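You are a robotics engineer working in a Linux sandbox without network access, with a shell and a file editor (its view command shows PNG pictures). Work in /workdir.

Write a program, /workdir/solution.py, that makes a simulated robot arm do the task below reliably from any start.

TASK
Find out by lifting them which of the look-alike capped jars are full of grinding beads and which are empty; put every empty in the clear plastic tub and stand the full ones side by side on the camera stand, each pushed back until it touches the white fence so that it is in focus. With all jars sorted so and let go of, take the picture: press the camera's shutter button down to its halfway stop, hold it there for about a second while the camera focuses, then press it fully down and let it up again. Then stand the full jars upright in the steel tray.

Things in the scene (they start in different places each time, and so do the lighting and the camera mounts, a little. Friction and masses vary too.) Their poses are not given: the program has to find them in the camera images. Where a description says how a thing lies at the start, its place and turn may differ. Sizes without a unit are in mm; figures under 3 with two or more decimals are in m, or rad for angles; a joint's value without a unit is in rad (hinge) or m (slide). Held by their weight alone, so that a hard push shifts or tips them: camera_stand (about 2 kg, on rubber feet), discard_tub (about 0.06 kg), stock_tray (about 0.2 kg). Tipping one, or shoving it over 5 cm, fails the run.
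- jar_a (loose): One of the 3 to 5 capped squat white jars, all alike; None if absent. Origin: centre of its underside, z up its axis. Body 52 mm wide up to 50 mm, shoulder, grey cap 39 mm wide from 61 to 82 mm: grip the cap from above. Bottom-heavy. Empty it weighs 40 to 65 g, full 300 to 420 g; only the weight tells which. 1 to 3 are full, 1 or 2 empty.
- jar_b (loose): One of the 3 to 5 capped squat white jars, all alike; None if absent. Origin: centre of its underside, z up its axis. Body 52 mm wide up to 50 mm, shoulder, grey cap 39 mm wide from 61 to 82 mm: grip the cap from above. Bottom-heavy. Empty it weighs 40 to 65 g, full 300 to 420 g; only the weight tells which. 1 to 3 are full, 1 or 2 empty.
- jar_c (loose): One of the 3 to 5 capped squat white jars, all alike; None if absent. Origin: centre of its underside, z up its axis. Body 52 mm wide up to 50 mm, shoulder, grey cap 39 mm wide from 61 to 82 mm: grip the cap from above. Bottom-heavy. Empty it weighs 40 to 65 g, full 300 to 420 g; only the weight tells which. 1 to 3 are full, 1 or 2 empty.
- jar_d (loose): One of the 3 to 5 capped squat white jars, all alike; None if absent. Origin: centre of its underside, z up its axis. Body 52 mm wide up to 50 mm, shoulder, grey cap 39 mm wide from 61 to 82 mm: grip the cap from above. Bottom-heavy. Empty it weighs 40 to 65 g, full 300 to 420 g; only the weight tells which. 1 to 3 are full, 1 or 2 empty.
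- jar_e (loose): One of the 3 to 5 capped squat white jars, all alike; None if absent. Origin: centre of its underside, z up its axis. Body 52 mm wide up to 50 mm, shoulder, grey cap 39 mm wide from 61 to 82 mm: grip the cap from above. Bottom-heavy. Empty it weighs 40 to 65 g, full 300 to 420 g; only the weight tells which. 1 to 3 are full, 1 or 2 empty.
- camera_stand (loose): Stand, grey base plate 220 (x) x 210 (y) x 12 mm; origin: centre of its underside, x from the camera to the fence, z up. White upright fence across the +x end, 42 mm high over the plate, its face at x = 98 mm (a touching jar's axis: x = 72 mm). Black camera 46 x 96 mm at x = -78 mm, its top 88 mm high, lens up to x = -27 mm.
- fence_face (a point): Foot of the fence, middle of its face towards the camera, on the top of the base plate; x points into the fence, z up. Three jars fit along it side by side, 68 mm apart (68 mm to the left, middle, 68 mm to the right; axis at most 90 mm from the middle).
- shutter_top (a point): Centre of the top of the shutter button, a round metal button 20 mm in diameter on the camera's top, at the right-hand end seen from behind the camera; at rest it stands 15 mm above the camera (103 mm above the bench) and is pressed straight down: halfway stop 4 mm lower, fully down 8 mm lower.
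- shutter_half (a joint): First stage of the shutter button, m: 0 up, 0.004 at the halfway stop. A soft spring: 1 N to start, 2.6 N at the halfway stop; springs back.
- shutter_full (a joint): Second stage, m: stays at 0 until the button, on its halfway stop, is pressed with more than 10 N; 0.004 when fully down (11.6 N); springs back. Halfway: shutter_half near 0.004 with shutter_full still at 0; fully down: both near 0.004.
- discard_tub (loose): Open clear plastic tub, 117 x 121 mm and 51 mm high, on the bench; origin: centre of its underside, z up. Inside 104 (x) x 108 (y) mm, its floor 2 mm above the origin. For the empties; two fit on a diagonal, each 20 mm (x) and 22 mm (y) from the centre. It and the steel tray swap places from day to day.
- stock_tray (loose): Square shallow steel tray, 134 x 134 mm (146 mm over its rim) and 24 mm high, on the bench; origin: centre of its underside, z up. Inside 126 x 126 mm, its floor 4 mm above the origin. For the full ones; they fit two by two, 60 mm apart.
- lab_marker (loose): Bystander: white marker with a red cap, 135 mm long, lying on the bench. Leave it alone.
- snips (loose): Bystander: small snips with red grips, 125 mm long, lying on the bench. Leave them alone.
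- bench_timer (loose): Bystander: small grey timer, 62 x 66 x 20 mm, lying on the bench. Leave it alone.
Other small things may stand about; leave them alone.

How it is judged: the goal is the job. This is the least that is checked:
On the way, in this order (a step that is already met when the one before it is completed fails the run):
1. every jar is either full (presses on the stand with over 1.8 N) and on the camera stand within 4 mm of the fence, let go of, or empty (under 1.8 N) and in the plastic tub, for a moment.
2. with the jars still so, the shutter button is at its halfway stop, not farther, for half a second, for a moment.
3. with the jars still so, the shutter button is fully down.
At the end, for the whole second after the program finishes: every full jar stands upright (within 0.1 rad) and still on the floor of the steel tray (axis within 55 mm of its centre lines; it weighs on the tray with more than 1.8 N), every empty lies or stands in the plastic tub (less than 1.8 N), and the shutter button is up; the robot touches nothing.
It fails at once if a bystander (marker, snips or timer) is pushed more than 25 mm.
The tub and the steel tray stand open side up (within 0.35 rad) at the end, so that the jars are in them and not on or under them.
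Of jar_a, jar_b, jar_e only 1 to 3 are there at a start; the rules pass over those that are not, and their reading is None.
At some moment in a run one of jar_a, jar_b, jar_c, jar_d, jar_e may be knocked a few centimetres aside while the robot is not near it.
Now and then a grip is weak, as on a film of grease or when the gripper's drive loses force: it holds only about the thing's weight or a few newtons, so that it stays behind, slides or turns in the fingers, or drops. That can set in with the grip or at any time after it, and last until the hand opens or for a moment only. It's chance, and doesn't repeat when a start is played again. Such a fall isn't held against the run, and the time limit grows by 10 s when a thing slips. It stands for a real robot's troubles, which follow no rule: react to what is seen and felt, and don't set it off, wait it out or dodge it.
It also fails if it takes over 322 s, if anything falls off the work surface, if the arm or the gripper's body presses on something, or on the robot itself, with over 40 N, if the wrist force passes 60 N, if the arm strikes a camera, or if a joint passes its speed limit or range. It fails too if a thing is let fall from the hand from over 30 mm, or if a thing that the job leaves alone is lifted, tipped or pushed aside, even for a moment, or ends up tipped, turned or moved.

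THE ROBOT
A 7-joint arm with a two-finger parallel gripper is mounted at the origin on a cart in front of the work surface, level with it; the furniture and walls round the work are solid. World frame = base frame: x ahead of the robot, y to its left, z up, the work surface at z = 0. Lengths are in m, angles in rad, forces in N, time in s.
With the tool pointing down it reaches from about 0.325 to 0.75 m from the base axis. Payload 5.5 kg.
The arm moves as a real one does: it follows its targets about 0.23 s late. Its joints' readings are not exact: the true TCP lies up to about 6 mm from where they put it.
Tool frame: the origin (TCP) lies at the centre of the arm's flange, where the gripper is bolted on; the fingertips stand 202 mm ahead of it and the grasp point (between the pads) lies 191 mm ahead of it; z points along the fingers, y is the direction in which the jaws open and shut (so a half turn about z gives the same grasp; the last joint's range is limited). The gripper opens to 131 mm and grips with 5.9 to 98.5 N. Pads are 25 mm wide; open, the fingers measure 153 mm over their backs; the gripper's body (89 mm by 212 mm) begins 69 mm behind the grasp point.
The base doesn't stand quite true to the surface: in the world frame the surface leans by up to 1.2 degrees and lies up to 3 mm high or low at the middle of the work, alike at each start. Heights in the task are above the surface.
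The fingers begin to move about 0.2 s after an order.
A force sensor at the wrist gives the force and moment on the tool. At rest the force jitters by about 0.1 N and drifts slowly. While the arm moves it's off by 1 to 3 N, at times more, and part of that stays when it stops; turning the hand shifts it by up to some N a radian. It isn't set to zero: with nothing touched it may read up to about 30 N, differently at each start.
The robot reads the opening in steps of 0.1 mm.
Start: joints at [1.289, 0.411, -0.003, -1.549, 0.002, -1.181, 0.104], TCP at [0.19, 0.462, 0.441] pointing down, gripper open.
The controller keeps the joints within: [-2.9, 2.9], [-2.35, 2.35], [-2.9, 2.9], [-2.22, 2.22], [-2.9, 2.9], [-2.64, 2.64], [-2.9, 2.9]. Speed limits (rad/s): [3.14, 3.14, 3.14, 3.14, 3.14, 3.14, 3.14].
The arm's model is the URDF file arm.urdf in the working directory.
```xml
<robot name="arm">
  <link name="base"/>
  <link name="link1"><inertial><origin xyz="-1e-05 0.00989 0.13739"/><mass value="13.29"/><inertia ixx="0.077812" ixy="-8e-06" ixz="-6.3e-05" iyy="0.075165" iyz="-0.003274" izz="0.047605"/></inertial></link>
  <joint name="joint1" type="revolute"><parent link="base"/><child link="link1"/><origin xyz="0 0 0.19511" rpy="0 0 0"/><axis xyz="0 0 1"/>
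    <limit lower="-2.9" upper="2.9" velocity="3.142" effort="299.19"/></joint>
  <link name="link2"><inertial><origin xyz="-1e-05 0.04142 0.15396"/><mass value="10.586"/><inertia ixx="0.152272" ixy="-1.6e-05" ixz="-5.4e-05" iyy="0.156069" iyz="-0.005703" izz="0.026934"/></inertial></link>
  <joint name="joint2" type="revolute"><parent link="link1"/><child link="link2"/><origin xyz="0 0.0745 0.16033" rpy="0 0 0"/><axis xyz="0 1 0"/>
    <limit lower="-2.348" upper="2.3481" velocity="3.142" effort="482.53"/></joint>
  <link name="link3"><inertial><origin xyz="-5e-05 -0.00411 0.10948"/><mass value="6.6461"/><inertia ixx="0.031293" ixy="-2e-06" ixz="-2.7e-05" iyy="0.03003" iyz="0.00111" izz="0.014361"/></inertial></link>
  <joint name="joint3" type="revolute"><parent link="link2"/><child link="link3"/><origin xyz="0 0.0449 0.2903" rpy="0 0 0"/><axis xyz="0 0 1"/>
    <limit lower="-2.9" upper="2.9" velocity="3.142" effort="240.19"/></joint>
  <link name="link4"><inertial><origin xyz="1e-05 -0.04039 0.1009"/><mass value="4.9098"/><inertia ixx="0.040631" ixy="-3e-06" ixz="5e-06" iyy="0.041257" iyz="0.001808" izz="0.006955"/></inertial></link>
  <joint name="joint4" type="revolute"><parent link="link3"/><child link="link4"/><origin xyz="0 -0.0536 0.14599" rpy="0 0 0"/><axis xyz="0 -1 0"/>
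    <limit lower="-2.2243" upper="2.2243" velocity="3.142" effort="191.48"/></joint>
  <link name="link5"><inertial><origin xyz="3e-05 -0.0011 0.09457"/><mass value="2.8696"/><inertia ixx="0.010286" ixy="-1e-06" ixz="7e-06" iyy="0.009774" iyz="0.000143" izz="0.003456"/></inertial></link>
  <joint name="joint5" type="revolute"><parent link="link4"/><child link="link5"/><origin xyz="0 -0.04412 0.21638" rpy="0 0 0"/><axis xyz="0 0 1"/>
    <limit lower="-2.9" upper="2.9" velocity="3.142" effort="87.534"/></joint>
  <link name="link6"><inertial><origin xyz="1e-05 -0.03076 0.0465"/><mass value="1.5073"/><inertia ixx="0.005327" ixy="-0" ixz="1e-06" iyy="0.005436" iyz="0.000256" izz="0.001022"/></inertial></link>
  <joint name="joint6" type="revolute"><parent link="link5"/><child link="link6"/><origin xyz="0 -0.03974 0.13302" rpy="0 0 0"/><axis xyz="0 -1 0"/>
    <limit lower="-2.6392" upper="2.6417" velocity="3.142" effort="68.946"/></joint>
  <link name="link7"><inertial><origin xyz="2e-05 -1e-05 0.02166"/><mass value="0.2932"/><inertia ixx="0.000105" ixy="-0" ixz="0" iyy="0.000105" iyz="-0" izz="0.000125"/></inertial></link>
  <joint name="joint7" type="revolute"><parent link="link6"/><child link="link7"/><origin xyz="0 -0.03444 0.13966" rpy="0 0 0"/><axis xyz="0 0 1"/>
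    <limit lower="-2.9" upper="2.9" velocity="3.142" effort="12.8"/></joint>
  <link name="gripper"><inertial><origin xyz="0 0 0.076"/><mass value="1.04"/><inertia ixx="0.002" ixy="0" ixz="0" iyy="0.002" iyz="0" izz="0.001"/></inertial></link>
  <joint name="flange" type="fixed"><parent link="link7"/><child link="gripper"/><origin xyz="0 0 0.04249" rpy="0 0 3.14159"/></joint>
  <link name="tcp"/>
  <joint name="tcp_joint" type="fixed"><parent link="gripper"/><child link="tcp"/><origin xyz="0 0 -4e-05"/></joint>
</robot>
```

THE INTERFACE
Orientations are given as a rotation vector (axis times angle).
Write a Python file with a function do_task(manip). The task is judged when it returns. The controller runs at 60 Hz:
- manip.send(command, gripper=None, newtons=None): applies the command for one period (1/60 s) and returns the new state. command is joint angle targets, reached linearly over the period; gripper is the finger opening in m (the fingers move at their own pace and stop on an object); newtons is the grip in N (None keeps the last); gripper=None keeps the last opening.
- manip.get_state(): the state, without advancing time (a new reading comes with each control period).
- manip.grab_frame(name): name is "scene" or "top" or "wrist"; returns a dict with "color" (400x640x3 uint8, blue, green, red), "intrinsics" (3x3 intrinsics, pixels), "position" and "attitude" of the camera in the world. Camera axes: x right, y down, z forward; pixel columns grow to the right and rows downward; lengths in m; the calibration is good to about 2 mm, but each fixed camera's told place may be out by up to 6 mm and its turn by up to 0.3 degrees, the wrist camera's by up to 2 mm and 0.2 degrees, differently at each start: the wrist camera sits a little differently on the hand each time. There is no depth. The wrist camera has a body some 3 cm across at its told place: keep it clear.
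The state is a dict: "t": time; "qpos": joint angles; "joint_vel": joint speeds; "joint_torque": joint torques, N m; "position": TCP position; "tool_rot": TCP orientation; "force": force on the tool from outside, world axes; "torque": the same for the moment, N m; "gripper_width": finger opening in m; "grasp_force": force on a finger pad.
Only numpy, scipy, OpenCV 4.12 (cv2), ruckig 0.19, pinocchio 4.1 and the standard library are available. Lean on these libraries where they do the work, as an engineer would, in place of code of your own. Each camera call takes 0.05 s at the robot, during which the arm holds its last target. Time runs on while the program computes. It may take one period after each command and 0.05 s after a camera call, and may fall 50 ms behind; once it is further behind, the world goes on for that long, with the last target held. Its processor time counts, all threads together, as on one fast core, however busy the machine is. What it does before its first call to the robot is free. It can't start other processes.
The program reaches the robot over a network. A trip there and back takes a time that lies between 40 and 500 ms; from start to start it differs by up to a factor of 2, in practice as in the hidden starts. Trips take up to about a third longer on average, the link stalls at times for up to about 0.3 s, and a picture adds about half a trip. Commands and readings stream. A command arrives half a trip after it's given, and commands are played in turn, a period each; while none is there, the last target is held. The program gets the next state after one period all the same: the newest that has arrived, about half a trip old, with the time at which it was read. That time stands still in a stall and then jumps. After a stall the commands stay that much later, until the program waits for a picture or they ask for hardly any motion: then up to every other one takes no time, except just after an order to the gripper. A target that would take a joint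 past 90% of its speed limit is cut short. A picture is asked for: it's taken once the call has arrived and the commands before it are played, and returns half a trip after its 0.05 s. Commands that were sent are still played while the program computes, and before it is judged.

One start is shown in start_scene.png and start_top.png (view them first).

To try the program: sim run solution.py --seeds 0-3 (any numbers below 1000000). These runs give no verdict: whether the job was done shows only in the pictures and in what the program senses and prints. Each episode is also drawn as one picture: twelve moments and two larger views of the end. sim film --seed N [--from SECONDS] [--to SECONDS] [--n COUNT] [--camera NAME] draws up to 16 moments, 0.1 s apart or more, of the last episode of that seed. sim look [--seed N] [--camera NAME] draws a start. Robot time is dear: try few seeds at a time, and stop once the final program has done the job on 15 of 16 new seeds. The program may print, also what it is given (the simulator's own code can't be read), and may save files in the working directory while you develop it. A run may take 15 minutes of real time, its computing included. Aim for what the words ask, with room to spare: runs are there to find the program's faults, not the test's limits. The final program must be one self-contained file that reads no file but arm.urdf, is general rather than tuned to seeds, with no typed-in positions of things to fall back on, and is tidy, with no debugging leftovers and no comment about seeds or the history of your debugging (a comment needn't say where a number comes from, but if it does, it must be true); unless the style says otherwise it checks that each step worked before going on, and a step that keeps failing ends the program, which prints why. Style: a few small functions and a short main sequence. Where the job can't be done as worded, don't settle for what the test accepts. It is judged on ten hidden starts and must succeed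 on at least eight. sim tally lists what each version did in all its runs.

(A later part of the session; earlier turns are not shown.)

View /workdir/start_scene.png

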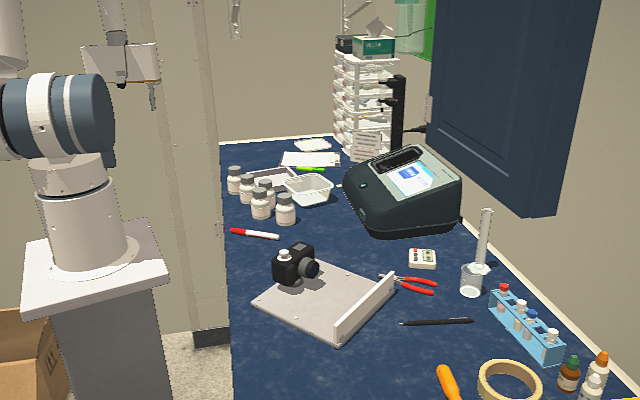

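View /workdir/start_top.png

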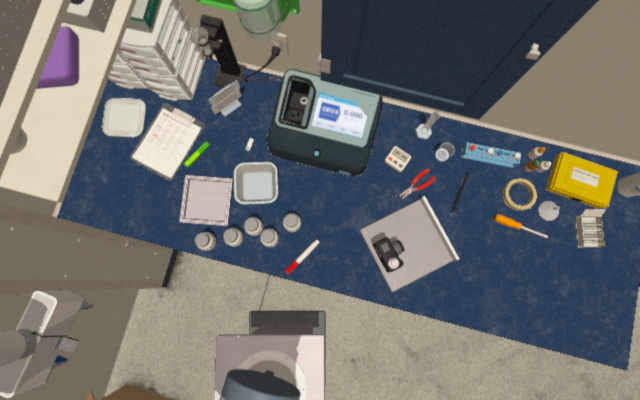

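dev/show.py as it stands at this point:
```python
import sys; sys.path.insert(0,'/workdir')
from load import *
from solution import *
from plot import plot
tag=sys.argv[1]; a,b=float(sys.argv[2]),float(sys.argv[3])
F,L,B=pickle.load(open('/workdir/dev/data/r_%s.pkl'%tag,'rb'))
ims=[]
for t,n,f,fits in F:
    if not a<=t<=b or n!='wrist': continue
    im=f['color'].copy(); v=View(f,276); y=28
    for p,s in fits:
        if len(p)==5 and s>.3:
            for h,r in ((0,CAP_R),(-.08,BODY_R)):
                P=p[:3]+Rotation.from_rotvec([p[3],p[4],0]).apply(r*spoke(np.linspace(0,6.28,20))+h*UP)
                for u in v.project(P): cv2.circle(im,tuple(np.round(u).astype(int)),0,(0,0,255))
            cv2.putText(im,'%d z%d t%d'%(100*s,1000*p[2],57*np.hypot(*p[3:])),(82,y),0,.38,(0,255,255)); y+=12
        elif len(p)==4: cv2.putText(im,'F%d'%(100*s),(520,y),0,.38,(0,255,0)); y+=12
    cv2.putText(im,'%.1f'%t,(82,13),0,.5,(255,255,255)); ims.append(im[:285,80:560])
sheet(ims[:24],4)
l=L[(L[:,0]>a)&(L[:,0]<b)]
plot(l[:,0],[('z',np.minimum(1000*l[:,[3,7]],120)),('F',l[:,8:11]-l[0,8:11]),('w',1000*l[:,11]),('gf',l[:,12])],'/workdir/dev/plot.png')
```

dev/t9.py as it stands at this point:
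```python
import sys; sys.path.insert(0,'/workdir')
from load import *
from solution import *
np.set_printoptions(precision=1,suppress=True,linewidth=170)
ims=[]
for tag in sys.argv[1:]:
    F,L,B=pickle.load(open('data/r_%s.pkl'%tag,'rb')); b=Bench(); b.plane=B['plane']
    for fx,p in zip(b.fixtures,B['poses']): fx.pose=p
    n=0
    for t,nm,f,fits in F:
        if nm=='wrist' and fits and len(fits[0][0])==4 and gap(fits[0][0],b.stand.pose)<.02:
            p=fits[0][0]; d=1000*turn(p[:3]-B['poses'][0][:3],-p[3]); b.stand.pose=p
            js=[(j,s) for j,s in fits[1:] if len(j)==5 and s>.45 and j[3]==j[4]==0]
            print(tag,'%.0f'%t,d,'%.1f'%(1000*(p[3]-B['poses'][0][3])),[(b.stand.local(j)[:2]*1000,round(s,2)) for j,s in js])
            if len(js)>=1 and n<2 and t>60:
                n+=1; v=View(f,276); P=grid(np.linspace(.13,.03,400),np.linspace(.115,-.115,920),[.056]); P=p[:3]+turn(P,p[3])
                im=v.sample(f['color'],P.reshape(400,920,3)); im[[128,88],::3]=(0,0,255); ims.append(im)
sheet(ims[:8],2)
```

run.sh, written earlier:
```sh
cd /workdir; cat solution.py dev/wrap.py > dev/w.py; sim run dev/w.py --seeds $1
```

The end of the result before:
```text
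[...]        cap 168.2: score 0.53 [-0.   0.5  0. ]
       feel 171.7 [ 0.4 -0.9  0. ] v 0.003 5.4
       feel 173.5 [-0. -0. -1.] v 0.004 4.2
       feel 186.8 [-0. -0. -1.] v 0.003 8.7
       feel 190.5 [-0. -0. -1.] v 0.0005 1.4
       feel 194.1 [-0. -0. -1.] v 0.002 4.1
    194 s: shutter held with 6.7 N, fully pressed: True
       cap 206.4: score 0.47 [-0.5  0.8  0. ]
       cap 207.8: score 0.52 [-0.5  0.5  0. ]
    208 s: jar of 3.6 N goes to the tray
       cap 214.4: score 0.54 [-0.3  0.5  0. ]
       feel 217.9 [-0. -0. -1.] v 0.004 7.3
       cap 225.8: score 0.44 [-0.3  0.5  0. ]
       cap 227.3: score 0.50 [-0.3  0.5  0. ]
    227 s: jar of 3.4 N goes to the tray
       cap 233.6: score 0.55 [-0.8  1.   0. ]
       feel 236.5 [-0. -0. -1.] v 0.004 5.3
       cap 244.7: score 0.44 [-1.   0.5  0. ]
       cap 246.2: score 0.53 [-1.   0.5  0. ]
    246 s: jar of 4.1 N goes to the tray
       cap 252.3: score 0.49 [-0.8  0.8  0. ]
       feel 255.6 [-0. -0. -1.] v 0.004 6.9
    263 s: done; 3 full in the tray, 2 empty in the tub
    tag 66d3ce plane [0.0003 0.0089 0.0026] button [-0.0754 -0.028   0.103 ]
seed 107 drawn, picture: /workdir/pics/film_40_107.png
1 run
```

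```bash
cd /workdir && python3 dev/show.py 66d3ce 140 175; (cd dev; python3 t9.py 66d3ce)
```

View /workdir/dev/plot.png

View /workdir/pics/film_40_107.png

```text
66d3ce 7 [ 0.1 -1.1  0. ] 0.0 []
66d3ce 37 [ 0.  -0.6  0. ] 0.0 []
66d3ce 57 [ 0.  -0.6  0. ] 0.0 [(array([50.3, 37.4]), np.float64(0.58))]
66d3ce 93 [ 0.  -0.6  0. ] 0.0 [(array([ 71.7, -66.8]), np.float64(0.6)), (array([50.3, 37.4]), np.float64(0.58))]
66d3ce 103 [-0.1 -0.2  0. ] 0.0 [(array([ 71.7, -67.3]), np.float64(0.6)), (array([50.5, 37.1]), np.float64(0.58))]
66d3ce 112 [ 0.5 -0.2  0. ] -3.7 [(array([ 71.2, -67. ]), np.float64(0.61)), (array([47.2, 32.1]), np.float64(0.55))]
66d3ce 120 [ 0.4 -0.4  0. ] -3.7 [(array([ 71.6, -66.6]), np.float64(0.6))]
66d3ce 131 [ 0.2 -0.1  0. ] -3.7 [(array([ 71.6, -67.2]), np.float64(0.59)), (array([71.9,  1.7]), np.float64(0.56))]
66d3ce 144 [ 0.5 -0.2  0. ] -3.7 [(array([ 71.2, -67. ]), np.float64(0.56)), (array([72. , -2.5]), np.float64(0.52))]
66d3ce 157 [ 0. -0.  0.] -3.7 [(array([ 71.6, -67.2]), np.float64(0.58)), (array([71.6,  0.4]), np.float64(0.57)), (array([66.8, 67.7]), np.float64(0.51))]
66d3ce 166 [-0.2 -0.5  0. ] 0.0 [(array([ 72. , -67.2]), np.float64(0.57)), (array([71.6,  0.7]), np.float64(0.55))]
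66d3ce 177 [ 0.5 -0.2  0. ] 0.0 [(array([ 70.9, -67.3]), np.float64(0.56)), (array([71.5,  0.5]), np.float64(0.55)), (array([71. , 68.7]), np.float64(0.56))]
66d3ce 201 [ 0.2 -0.1  0. ] 0.0 [(array([ 71.3, -67.7]), np.float64(0.57)), (array([71.7,  0.4]), np.float64(0.55)), (array([71.5, 68.8]), np.float64(0.55))]
66d3ce 262 [0. 0. 0.] 0.0 []
```

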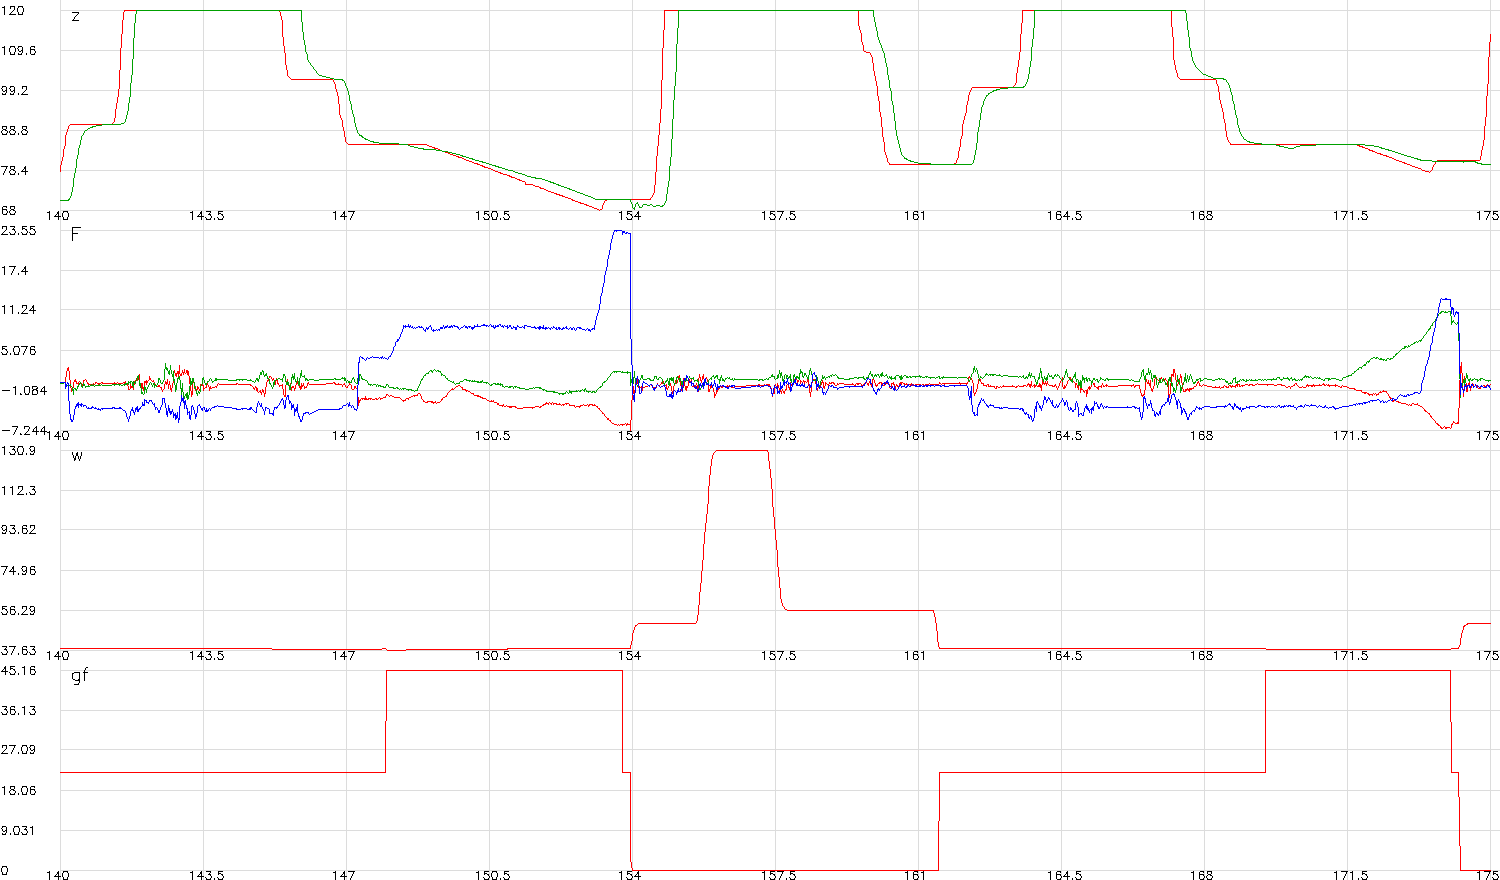

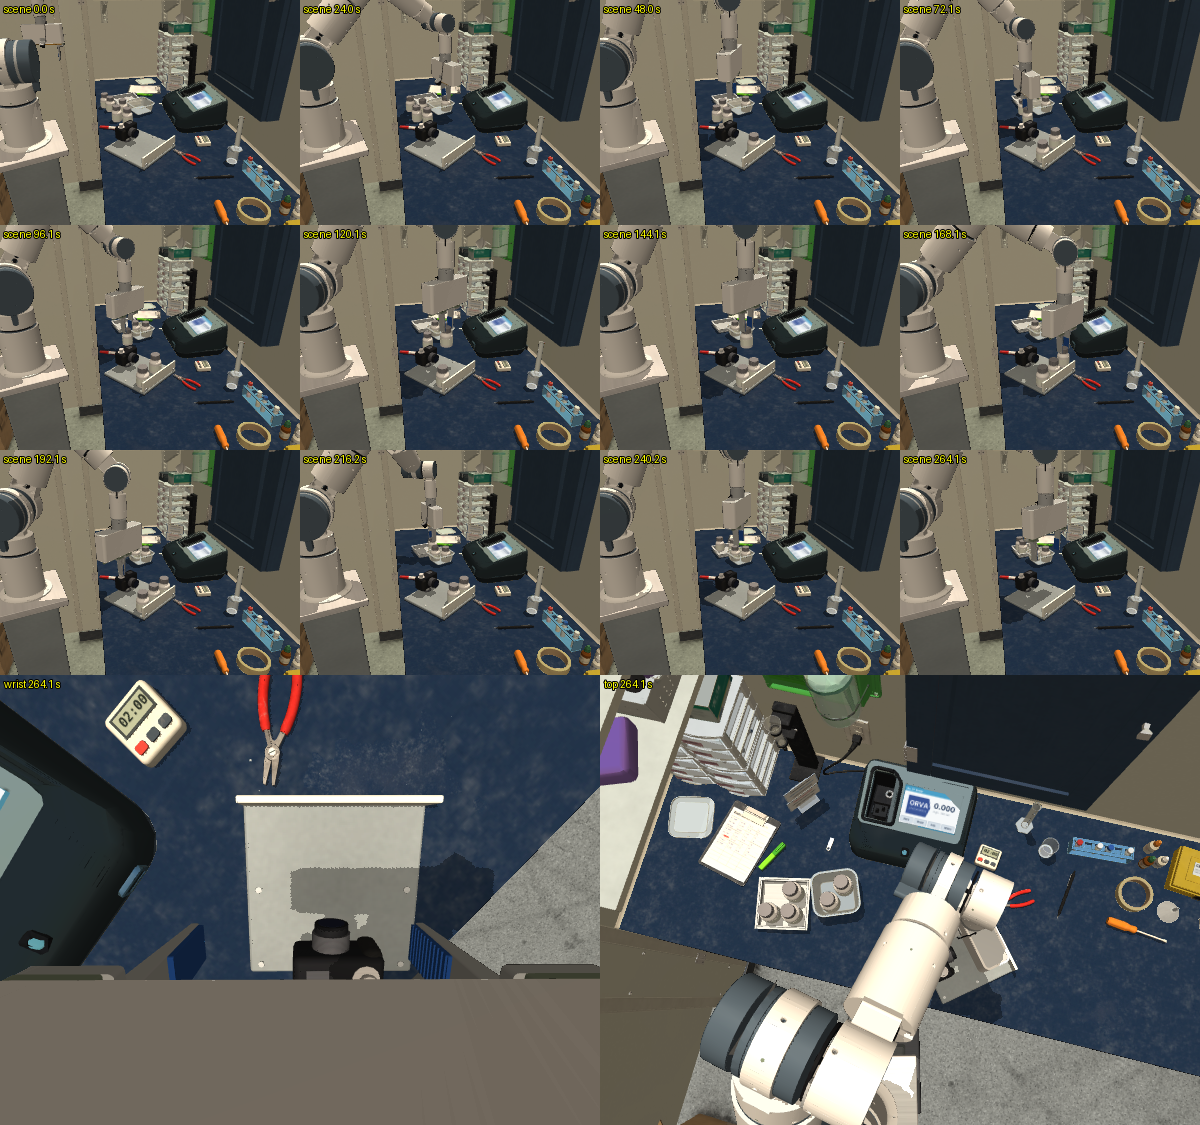

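```bash
cd /workdir && md5sum solution.py && sim run solution.py --seeds 200-203 2>&1
```

```text
375550442c62dfecd9b75288a4c2a033  solution.py
seed 200: ran (191.13 s, 5.88 s of it while the program computed)
  peaks (forces smoothed over 0.04 s; joint_speed as a share of its limit): {'wrist_N': 22.96, 'joint_speed': 0.59}
  printed:
    16 s: jar of 3.8 N goes to the camera stand
    38 s: jar of 0.1 N goes to the tub
    55 s: jar of 3.3 N goes to the camera stand
    75 s: jar of 3.9 N goes to the camera stand
    95 s: jar of 0.5 N goes to the tub
    124 s: shutter held with 6.6 N, fully pressed: True
    138 s: jar of 2.9 N goes to the tray
    156 s: jar of 3.5 N goes to the tray
    174 s: jar of 3.9 N goes to the tray
    190 s: done; 3 full in the tray, 2 empty in the tub
seed 201: ran (165.78 s, 6.27 s of it while the program computed)
  peaks (forces smoothed over 0.04 s; joint_speed as a share of its limit): {'wrist_N': 23.42, 'joint_speed': 0.61}
  printed:
    16 s: jar of 0.6 N goes to the tub
    33 s: jar of 3.3 N goes to the camera stand
    the jars are not as last seen; looking again
    58 s: jar of 3.7 N goes to the camera stand
    78 s: jar of 0.5 N goes to the tub
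    107 s: shutter held with 6.5 N, fully pressed: True
    the grip did not hold; trying afresh
    130 s: jar of 2.9 N goes to the tray
    149 s: jar of 3.8 N goes to the tray
    164 s: done; 2 full in the tray, 2 empty in the tub
seed 202: ran (182.85 s, 6.89 s of it while the program computed)
  peaks (forces smoothed over 0.04 s; joint_speed as a share of its limit): {'wrist_N': 20.61, 'joint_speed': 0.6}
  printed:
    16 s: jar of 4.0 N goes to the camera stand
    36 s: jar of 0.4 N goes to the tub
    53 s: jar of 0.5 N goes to the tub
    a shifted jar blocks the tub; putting this one aside
    72 s: jar of 0.5 N goes to the tub
    88 s: jar of 0.9 N goes to the tub
    104 s: jar of 3.5 N goes to the camera stand
    135 s: shutter held with 6.7 N, fully pressed: True
    148 s: jar of 3.9 N goes to the tray
    166 s: jar of 3.2 N goes to the tray
    181 s: done; 2 full in the tray, 2 empty in the tub
seed 203: ran (160.32 s, 6.52 s of it while the program computed)
  peaks (forces smoothed over 0.04 s; joint_speed as a share of its limit): {'wrist_N': 21.54, 'joint_speed': 0.62}
  printed:
    17 s: jar of 0.6 N goes to the tub
    34 s: jar of 3.8 N goes to the camera stand
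    56 s: jar of 0.1 N goes to the tub
    the jars are not as last seen; looking again
    79 s: jar of 3.5 N goes to the camera stand
    111 s: shutter held with 6.5 N, fully pressed: True
    125 s: jar of 3.8 N goes to the tray
    143 s: jar of 3.6 N goes to the tray
    159 s: done; 2 full in the tray, 2 empty in the tub
seed 200 drawn, picture: /workdir/pics/film_44_200.png
seed 201 drawn, picture: /workdir/pics/film_44_201.png
seed 202 drawn, picture: /workdir/pics/film_44_202.png
seed 203 drawn, picture: /workdir/pics/film_44_203.png
4 run
```

```bash
cd /workdir && cat > dev/ends.py <<'E'
import cv2,numpy as np,sys,glob,os
ims=[cv2.imread(max(glob.glob(f'/workdir/pics/film_*_{s}.png'),key=os.path.getmtime)) for s in sys.argv[1:]]
cv2.imwrite('/workdir/dev/m.png',np.vstack([np.hstack([cv2.resize(i[:225,:300],(600,450)),i[675:,600:]]) for i in ims]))
E
python3 dev/ends.py 200 201 202 203; sim run solution.py --seeds 204-207 2>&1
```

View /workdir/dev/m.png

```text
seed 204: ran (203.4 s, 7.3 s of it while the program computed)
  peaks (forces smoothed over 0.04 s; joint_speed as a share of its limit): {'wrist_N': 22.92, 'joint_speed': 0.6}
  printed:
    17 s: jar of 3.7 N goes to the camera stand
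    the jar was not put down as planned
    41 s: jar of 4.0 N goes to the camera stand
    65 s: jar of 0.8 N goes to the tub
    82 s: jar of 3.6 N goes to the camera stand
    103 s: jar of 3.4 N goes to the camera stand
    136 s: shutter held with 6.9 N, fully pressed: True
    150 s: jar of 3.7 N goes to the tray
    169 s: jar of 3.4 N goes to the tray
    187 s: jar of 3.5 N goes to the tray
    202 s: done; 3 full in the tray, 1 empty in the tub
seed 205: ran (199.9 s, 6.29 s of it while the program computed)
  peaks (forces smoothed over 0.04 s; joint_speed as a share of its limit): {'wrist_N': 21.1, 'joint_speed': 0.6}
  printed:
    17 s: jar of 3.1 N goes to the camera stand
    38 s: jar of 3.8 N goes to the camera stand
    the jars are not as last seen; looking again
    63 s: jar of 0.7 N goes to the tub
    81 s: jar of 0.6 N goes to the tub
    98 s: jar of 4.1 N goes to the camera stand
    132 s: shutter held with 6.5 N, fully pressed: True
    146 s: jar of 3.2 N goes to the tray
    164 s: jar of 4.2 N goes to the tray
    182 s: jar of 3.4 N goes to the tray
    198 s: done; 3 full in the tray, 2 empty in the tub
seed 206: ran (174.82 s, 6.97 s of it while the program computed)
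  peaks (forces smoothed over 0.04 s; joint_speed as a share of its limit): {'wrist_N': 21.0, 'joint_speed': 0.61}
  printed:
    17 s: jar of 3.8 N goes to the camera stand
    39 s: jar of 0.4 N goes to the tub
    55 s: jar of 0.7 N goes to the tub
    72 s: jar of 3.3 N goes to the camera stand
    93 s: jar of 3.8 N goes to the camera stand
    124 s: shutter held with 6.9 N, fully pressed: True
    138 s: jar of 4.0 N goes to the tray
    157 s: jar of 3.1 N goes to the tray
    173 s: done; 2 full in the tray, 2 empty in the tub
seed 207: ran (237.77 s, 11.53 s of it while the program computed)
  peaks (forces smoothed over 0.04 s; joint_speed as a share of its limit): {'wrist_N': 20.67, 'joint_speed': 0.6}
  printed:
    17 s: jar of 3.6 N goes to the camera stand
    38 s: jar of 0.6 N goes to the tub
    55 s: jar of 3.5 N goes to the camera stand
    75 s: jar of 3.1 N goes to the camera stand
    95 s: jar of 0.6 N goes to the tub
    124 s: shutter held with 6.7 N, fully pressed: True
    138 s: jar of 3.3 N goes to the tray
    158 s: jar of 3.5 N goes to the tray
    the jars are not as last seen; looking again
    the jars are not as last seen; looking again
    the jars are not as last seen; looking again
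    the jars are not as last seen; looking again
    the jars are not as last seen; looking again
    the jars are not as last seen; looking again
    the jars are not as last seen; looking again
    the jars are not as last seen; looking again
    212 s: jar of 3.7 N goes to the tray
    stopped: a jar is nowhere to be seen on the bench
seed 204 drawn, picture: /workdir/pics/film_48_204.png
seed 205 drawn, picture: /workdir/pics/film_48_205.png
seed 206 drawn, picture: /workdir/pics/film_48_206.png
seed 207 drawn, picture: /workdir/pics/film_48_207.png
4 run
```

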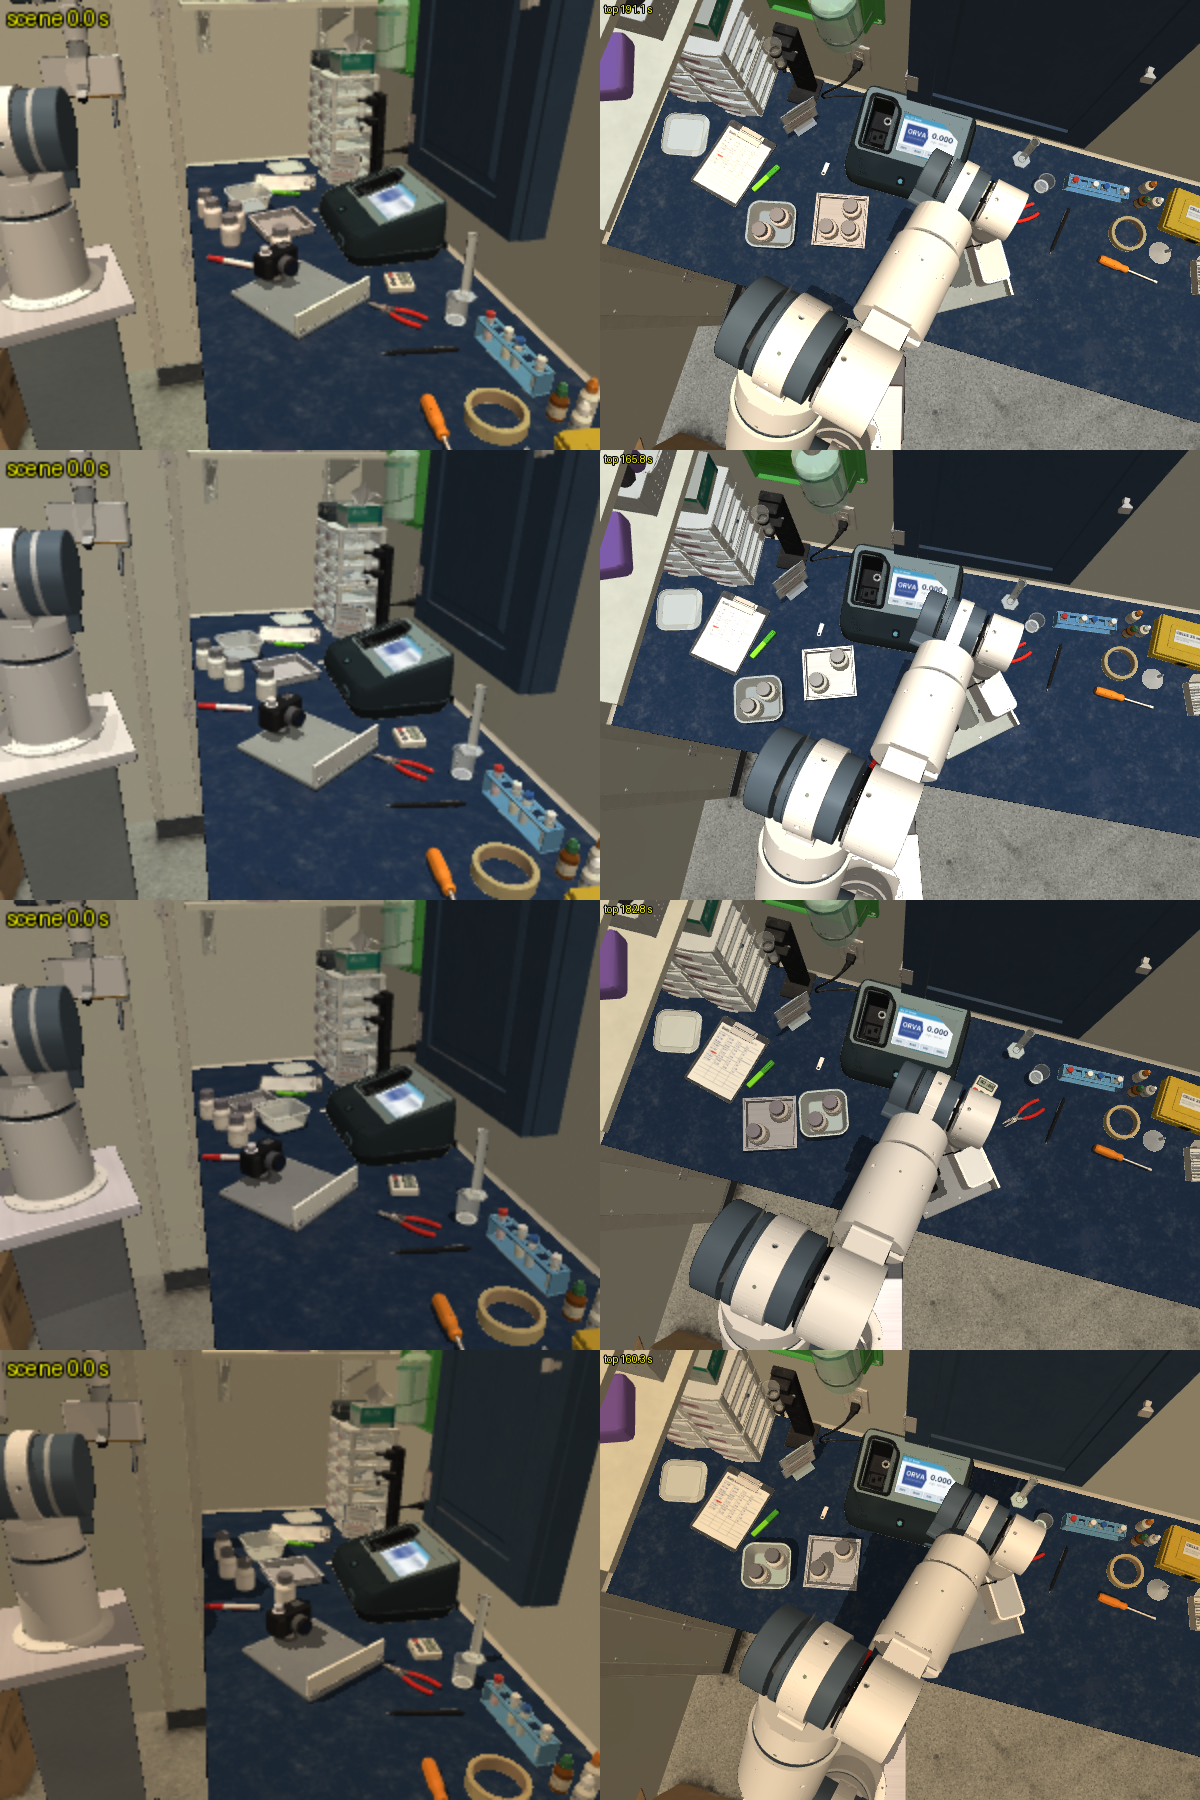

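View /workdir/pics/film_48_207.png

```bash
cd /workdir && cat dev/wrap.py dev/show.py; ls dev/data | wc -l; sim film --seed 207 --from 168 --to 184 --n 16 --camera wrist
```

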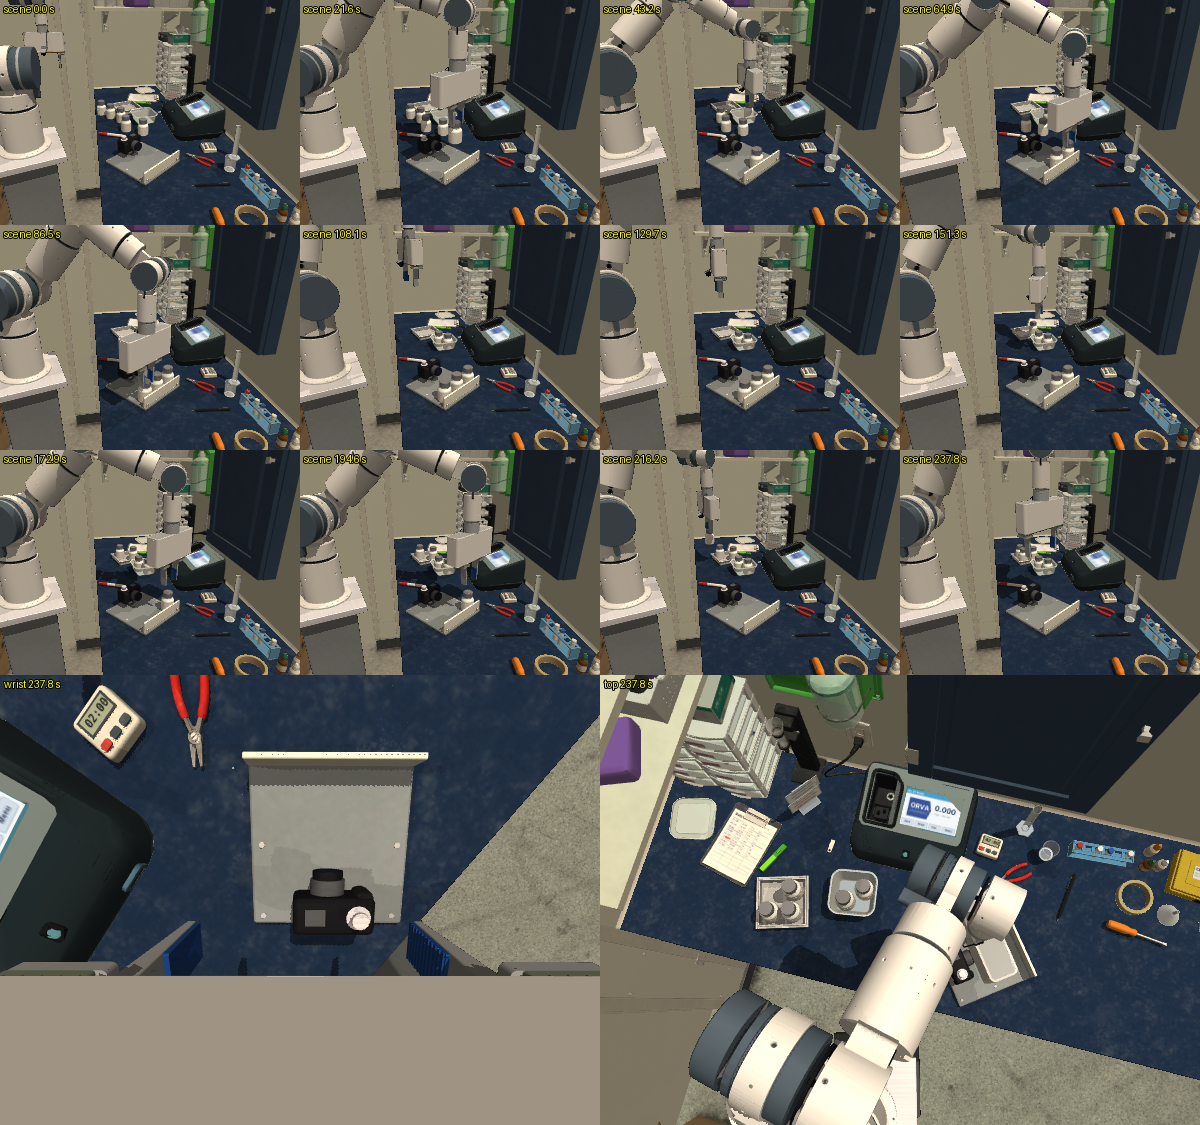

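```text

# ---- development logging
import pickle, hashlib, traceback
_task=do_task
class _Spy:
    def __init__(s,m): s.m=m; s.L=[]; s.F=[]; s.st=m.get_state()
    def get_state(s): return s.m.get_state()
    def send(s,q,**k):
        st=s.st=s.m.send(q,**k); a=_A[0]
        s.L.append(np.r_[st['t'],a.pose[:4],st['position']+Rotation.from_rotvec(st['tool_rot']).apply(FINGERTIP*UP),st['force'],st['gripper_width'],st['grasp_force']]); return st
    def grab_frame(s,n):
        f=s.m.grab_frame(n); s.F.append((s.st['t'],n,f,[])); return f
_A=[];_S=[];_B=[]
_ai=Arm.__init__
def _ai2(s,m): _ai(s,m); _A.append(s)
Arm.__init__=_ai2
_bi=Bench.__init__
def _bi2(s): _bi(s); _B.append(s)
Bench.__init__=_bi2
_bf=best_fit
def best_fit(*a):
    r=_bf(*a); _S[0].F[-1][3].append(r); return r
_fe=Arm.feel
def _fe2(s,d,dist,v,n,tare):
    p=s.pose[:3].copy(); r=_fe(s,d,dist,v,n,tare); print('   feel %.1f'%s.state['t'],np.round(d,1),'v',v,None if r is None else round(1000*(r-p)@d,1)); return r
Arm.feel=_fe2
def do_task(m):
    np.set_printoptions(precision=4,suppress=True,linewidth=150)
    spy=_Spy(m); _S.append(spy)
    try: _task(spy)
    except Exception: traceback.print_exc(); print(traceback.format_exc())
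    finally:
        b=_B[0]; tag=hashlib.md5(spy.F[0][2]['position'].tobytes()).hexdigest()[:6]
        print('tag',tag,'plane',b.plane,'button',b.button)
        pickle.dump((spy.F,np.array(spy.L),dict(plane=b.plane,button=b.button,poses=[f.pose for f in b.fixtures])),open('dev/data/r_%s.pkl'%tag,'wb'))
_sg=cap_in_hand
def cap_in_hand(arm):
    r=_sg(arm); print('   cap %.1f: score %.2f'%(arm.state['t'],_S[0].F[-1][3][-1][1]),np.round(_S[0].F[-1][3][-1][0]*1000,1)); return r
_dt=do_task
def do_task(m):
    _dt(m); L=np.array(_S[0].L); weak=(L[:,12]>.5)&(L[:,12]<12)&(L[:,11]>.02)
    lab,n=ndimage.label(weak)
    for i in range(1,n+1):
        l=L[lab==i]
        if len(l)>6: print('WEAK %.1f-%.1f force %.1f z %.3f'%(l[0,0],l[-1,0],np.median(l[:,12]),l[0,7]))
import sys; sys.path.insert(0,'/workdir')
from load import *
from solution import *
from plot import plot
tag=sys.argv[1]; a,b=float(sys.argv[2]),float(sys.argv[3])
F,L,B=pickle.load(open('/workdir/dev/data/r_%s.pkl'%tag,'rb'))
ims=[]
for t,n,f,fits in F:
    if not a<=t<=b or n!='wrist': continue
    im=f['color'].copy(); v=View(f,276); y=28
    for p,s in fits:
        if len(p)==5 and s>.3:
            for h,r in ((0,CAP_R),(-.08,BODY_R)):
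                P=p[:3]+Rotation.from_rotvec([p[3],p[4],0]).apply(r*spoke(np.linspace(0,6.28,20))+h*UP)
                for u in v.project(P): cv2.circle(im,tuple(np.round(u).astype(int)),0,(0,0,255))
            cv2.putText(im,'%d z%d t%d'%(100*s,1000*p[2],57*np.hypot(*p[3:])),(82,y),0,.38,(0,255,255)); y+=12
        elif len(p)==4: cv2.putText(im,'F%d'%(100*s),(520,y),0,.38,(0,255,0)); y+=12
    cv2.putText(im,'%.1f'%t,(82,13),0,.5,(255,255,255)); ims.append(im[:285,80:560])
sheet(ims[:24],4)
l=L[(L[:,0]>a)&(L[:,0]<b)]
plot(l[:,0],[('z',np.minimum(1000*l[:,[3,7]],120)),('F',l[:,8:11]-l[0,8:11]),('w',1000*l[:,11]),('gf',l[:,12])],'/workdir/dev/plot.png')
22
picture: /workdir/pics/part_5_207.png
```

View /workdir/pics/part_5_207.png

```bash
cd /workdir && bash dev/run.sh 207 | grep -v -e "   cap" -e "   feel"
```

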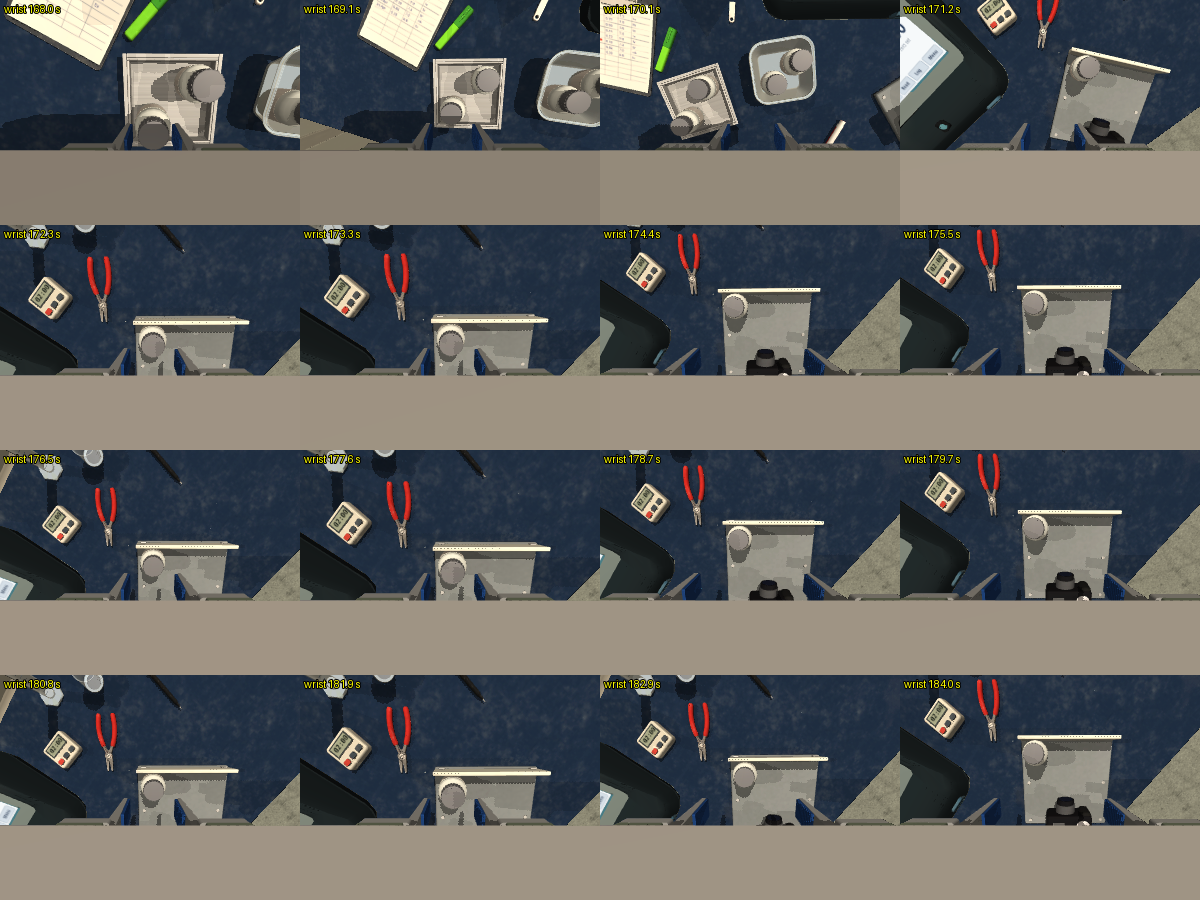

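```text
seed 207: ran (244.51 s, 9.62 s of it while the program computed)
  peaks (forces smoothed over 0.04 s; joint_speed as a share of its limit): {'wrist_N': 22.42, 'joint_speed': 0.6}
  printed:
    17 s: jar of 3.5 N goes to the camera stand
    the jar was not put down as planned
    41 s: jar of 3.2 N goes to the camera stand
    64 s: jar of 0.9 N goes to the tub
    81 s: jar of 3.5 N goes to the camera stand
    101 s: jar of 3.1 N goes to the camera stand
    122 s: jar of 0.7 N goes to the tub
    151 s: shutter held with 6.2 N, fully pressed: True
    164 s: jar of 3.1 N goes to the tray
    184 s: jar of 2.8 N goes to the tray
    the jars are not as last seen; looking again
    the jars are not as last seen; looking again
    the jars are not as last seen; looking again
    the jars are not as last seen; looking again
    221 s: jar of 3.3 N goes to the tray
    243 s: done; 3 full in the tray, 2 empty in the tub
    tag 85f462 plane [0.003  0.0096 0.0025] button [-0.0755 -0.0268  0.103 ]
seed 207 drawn, picture: /workdir/pics/film_49_207.png
1 run
```

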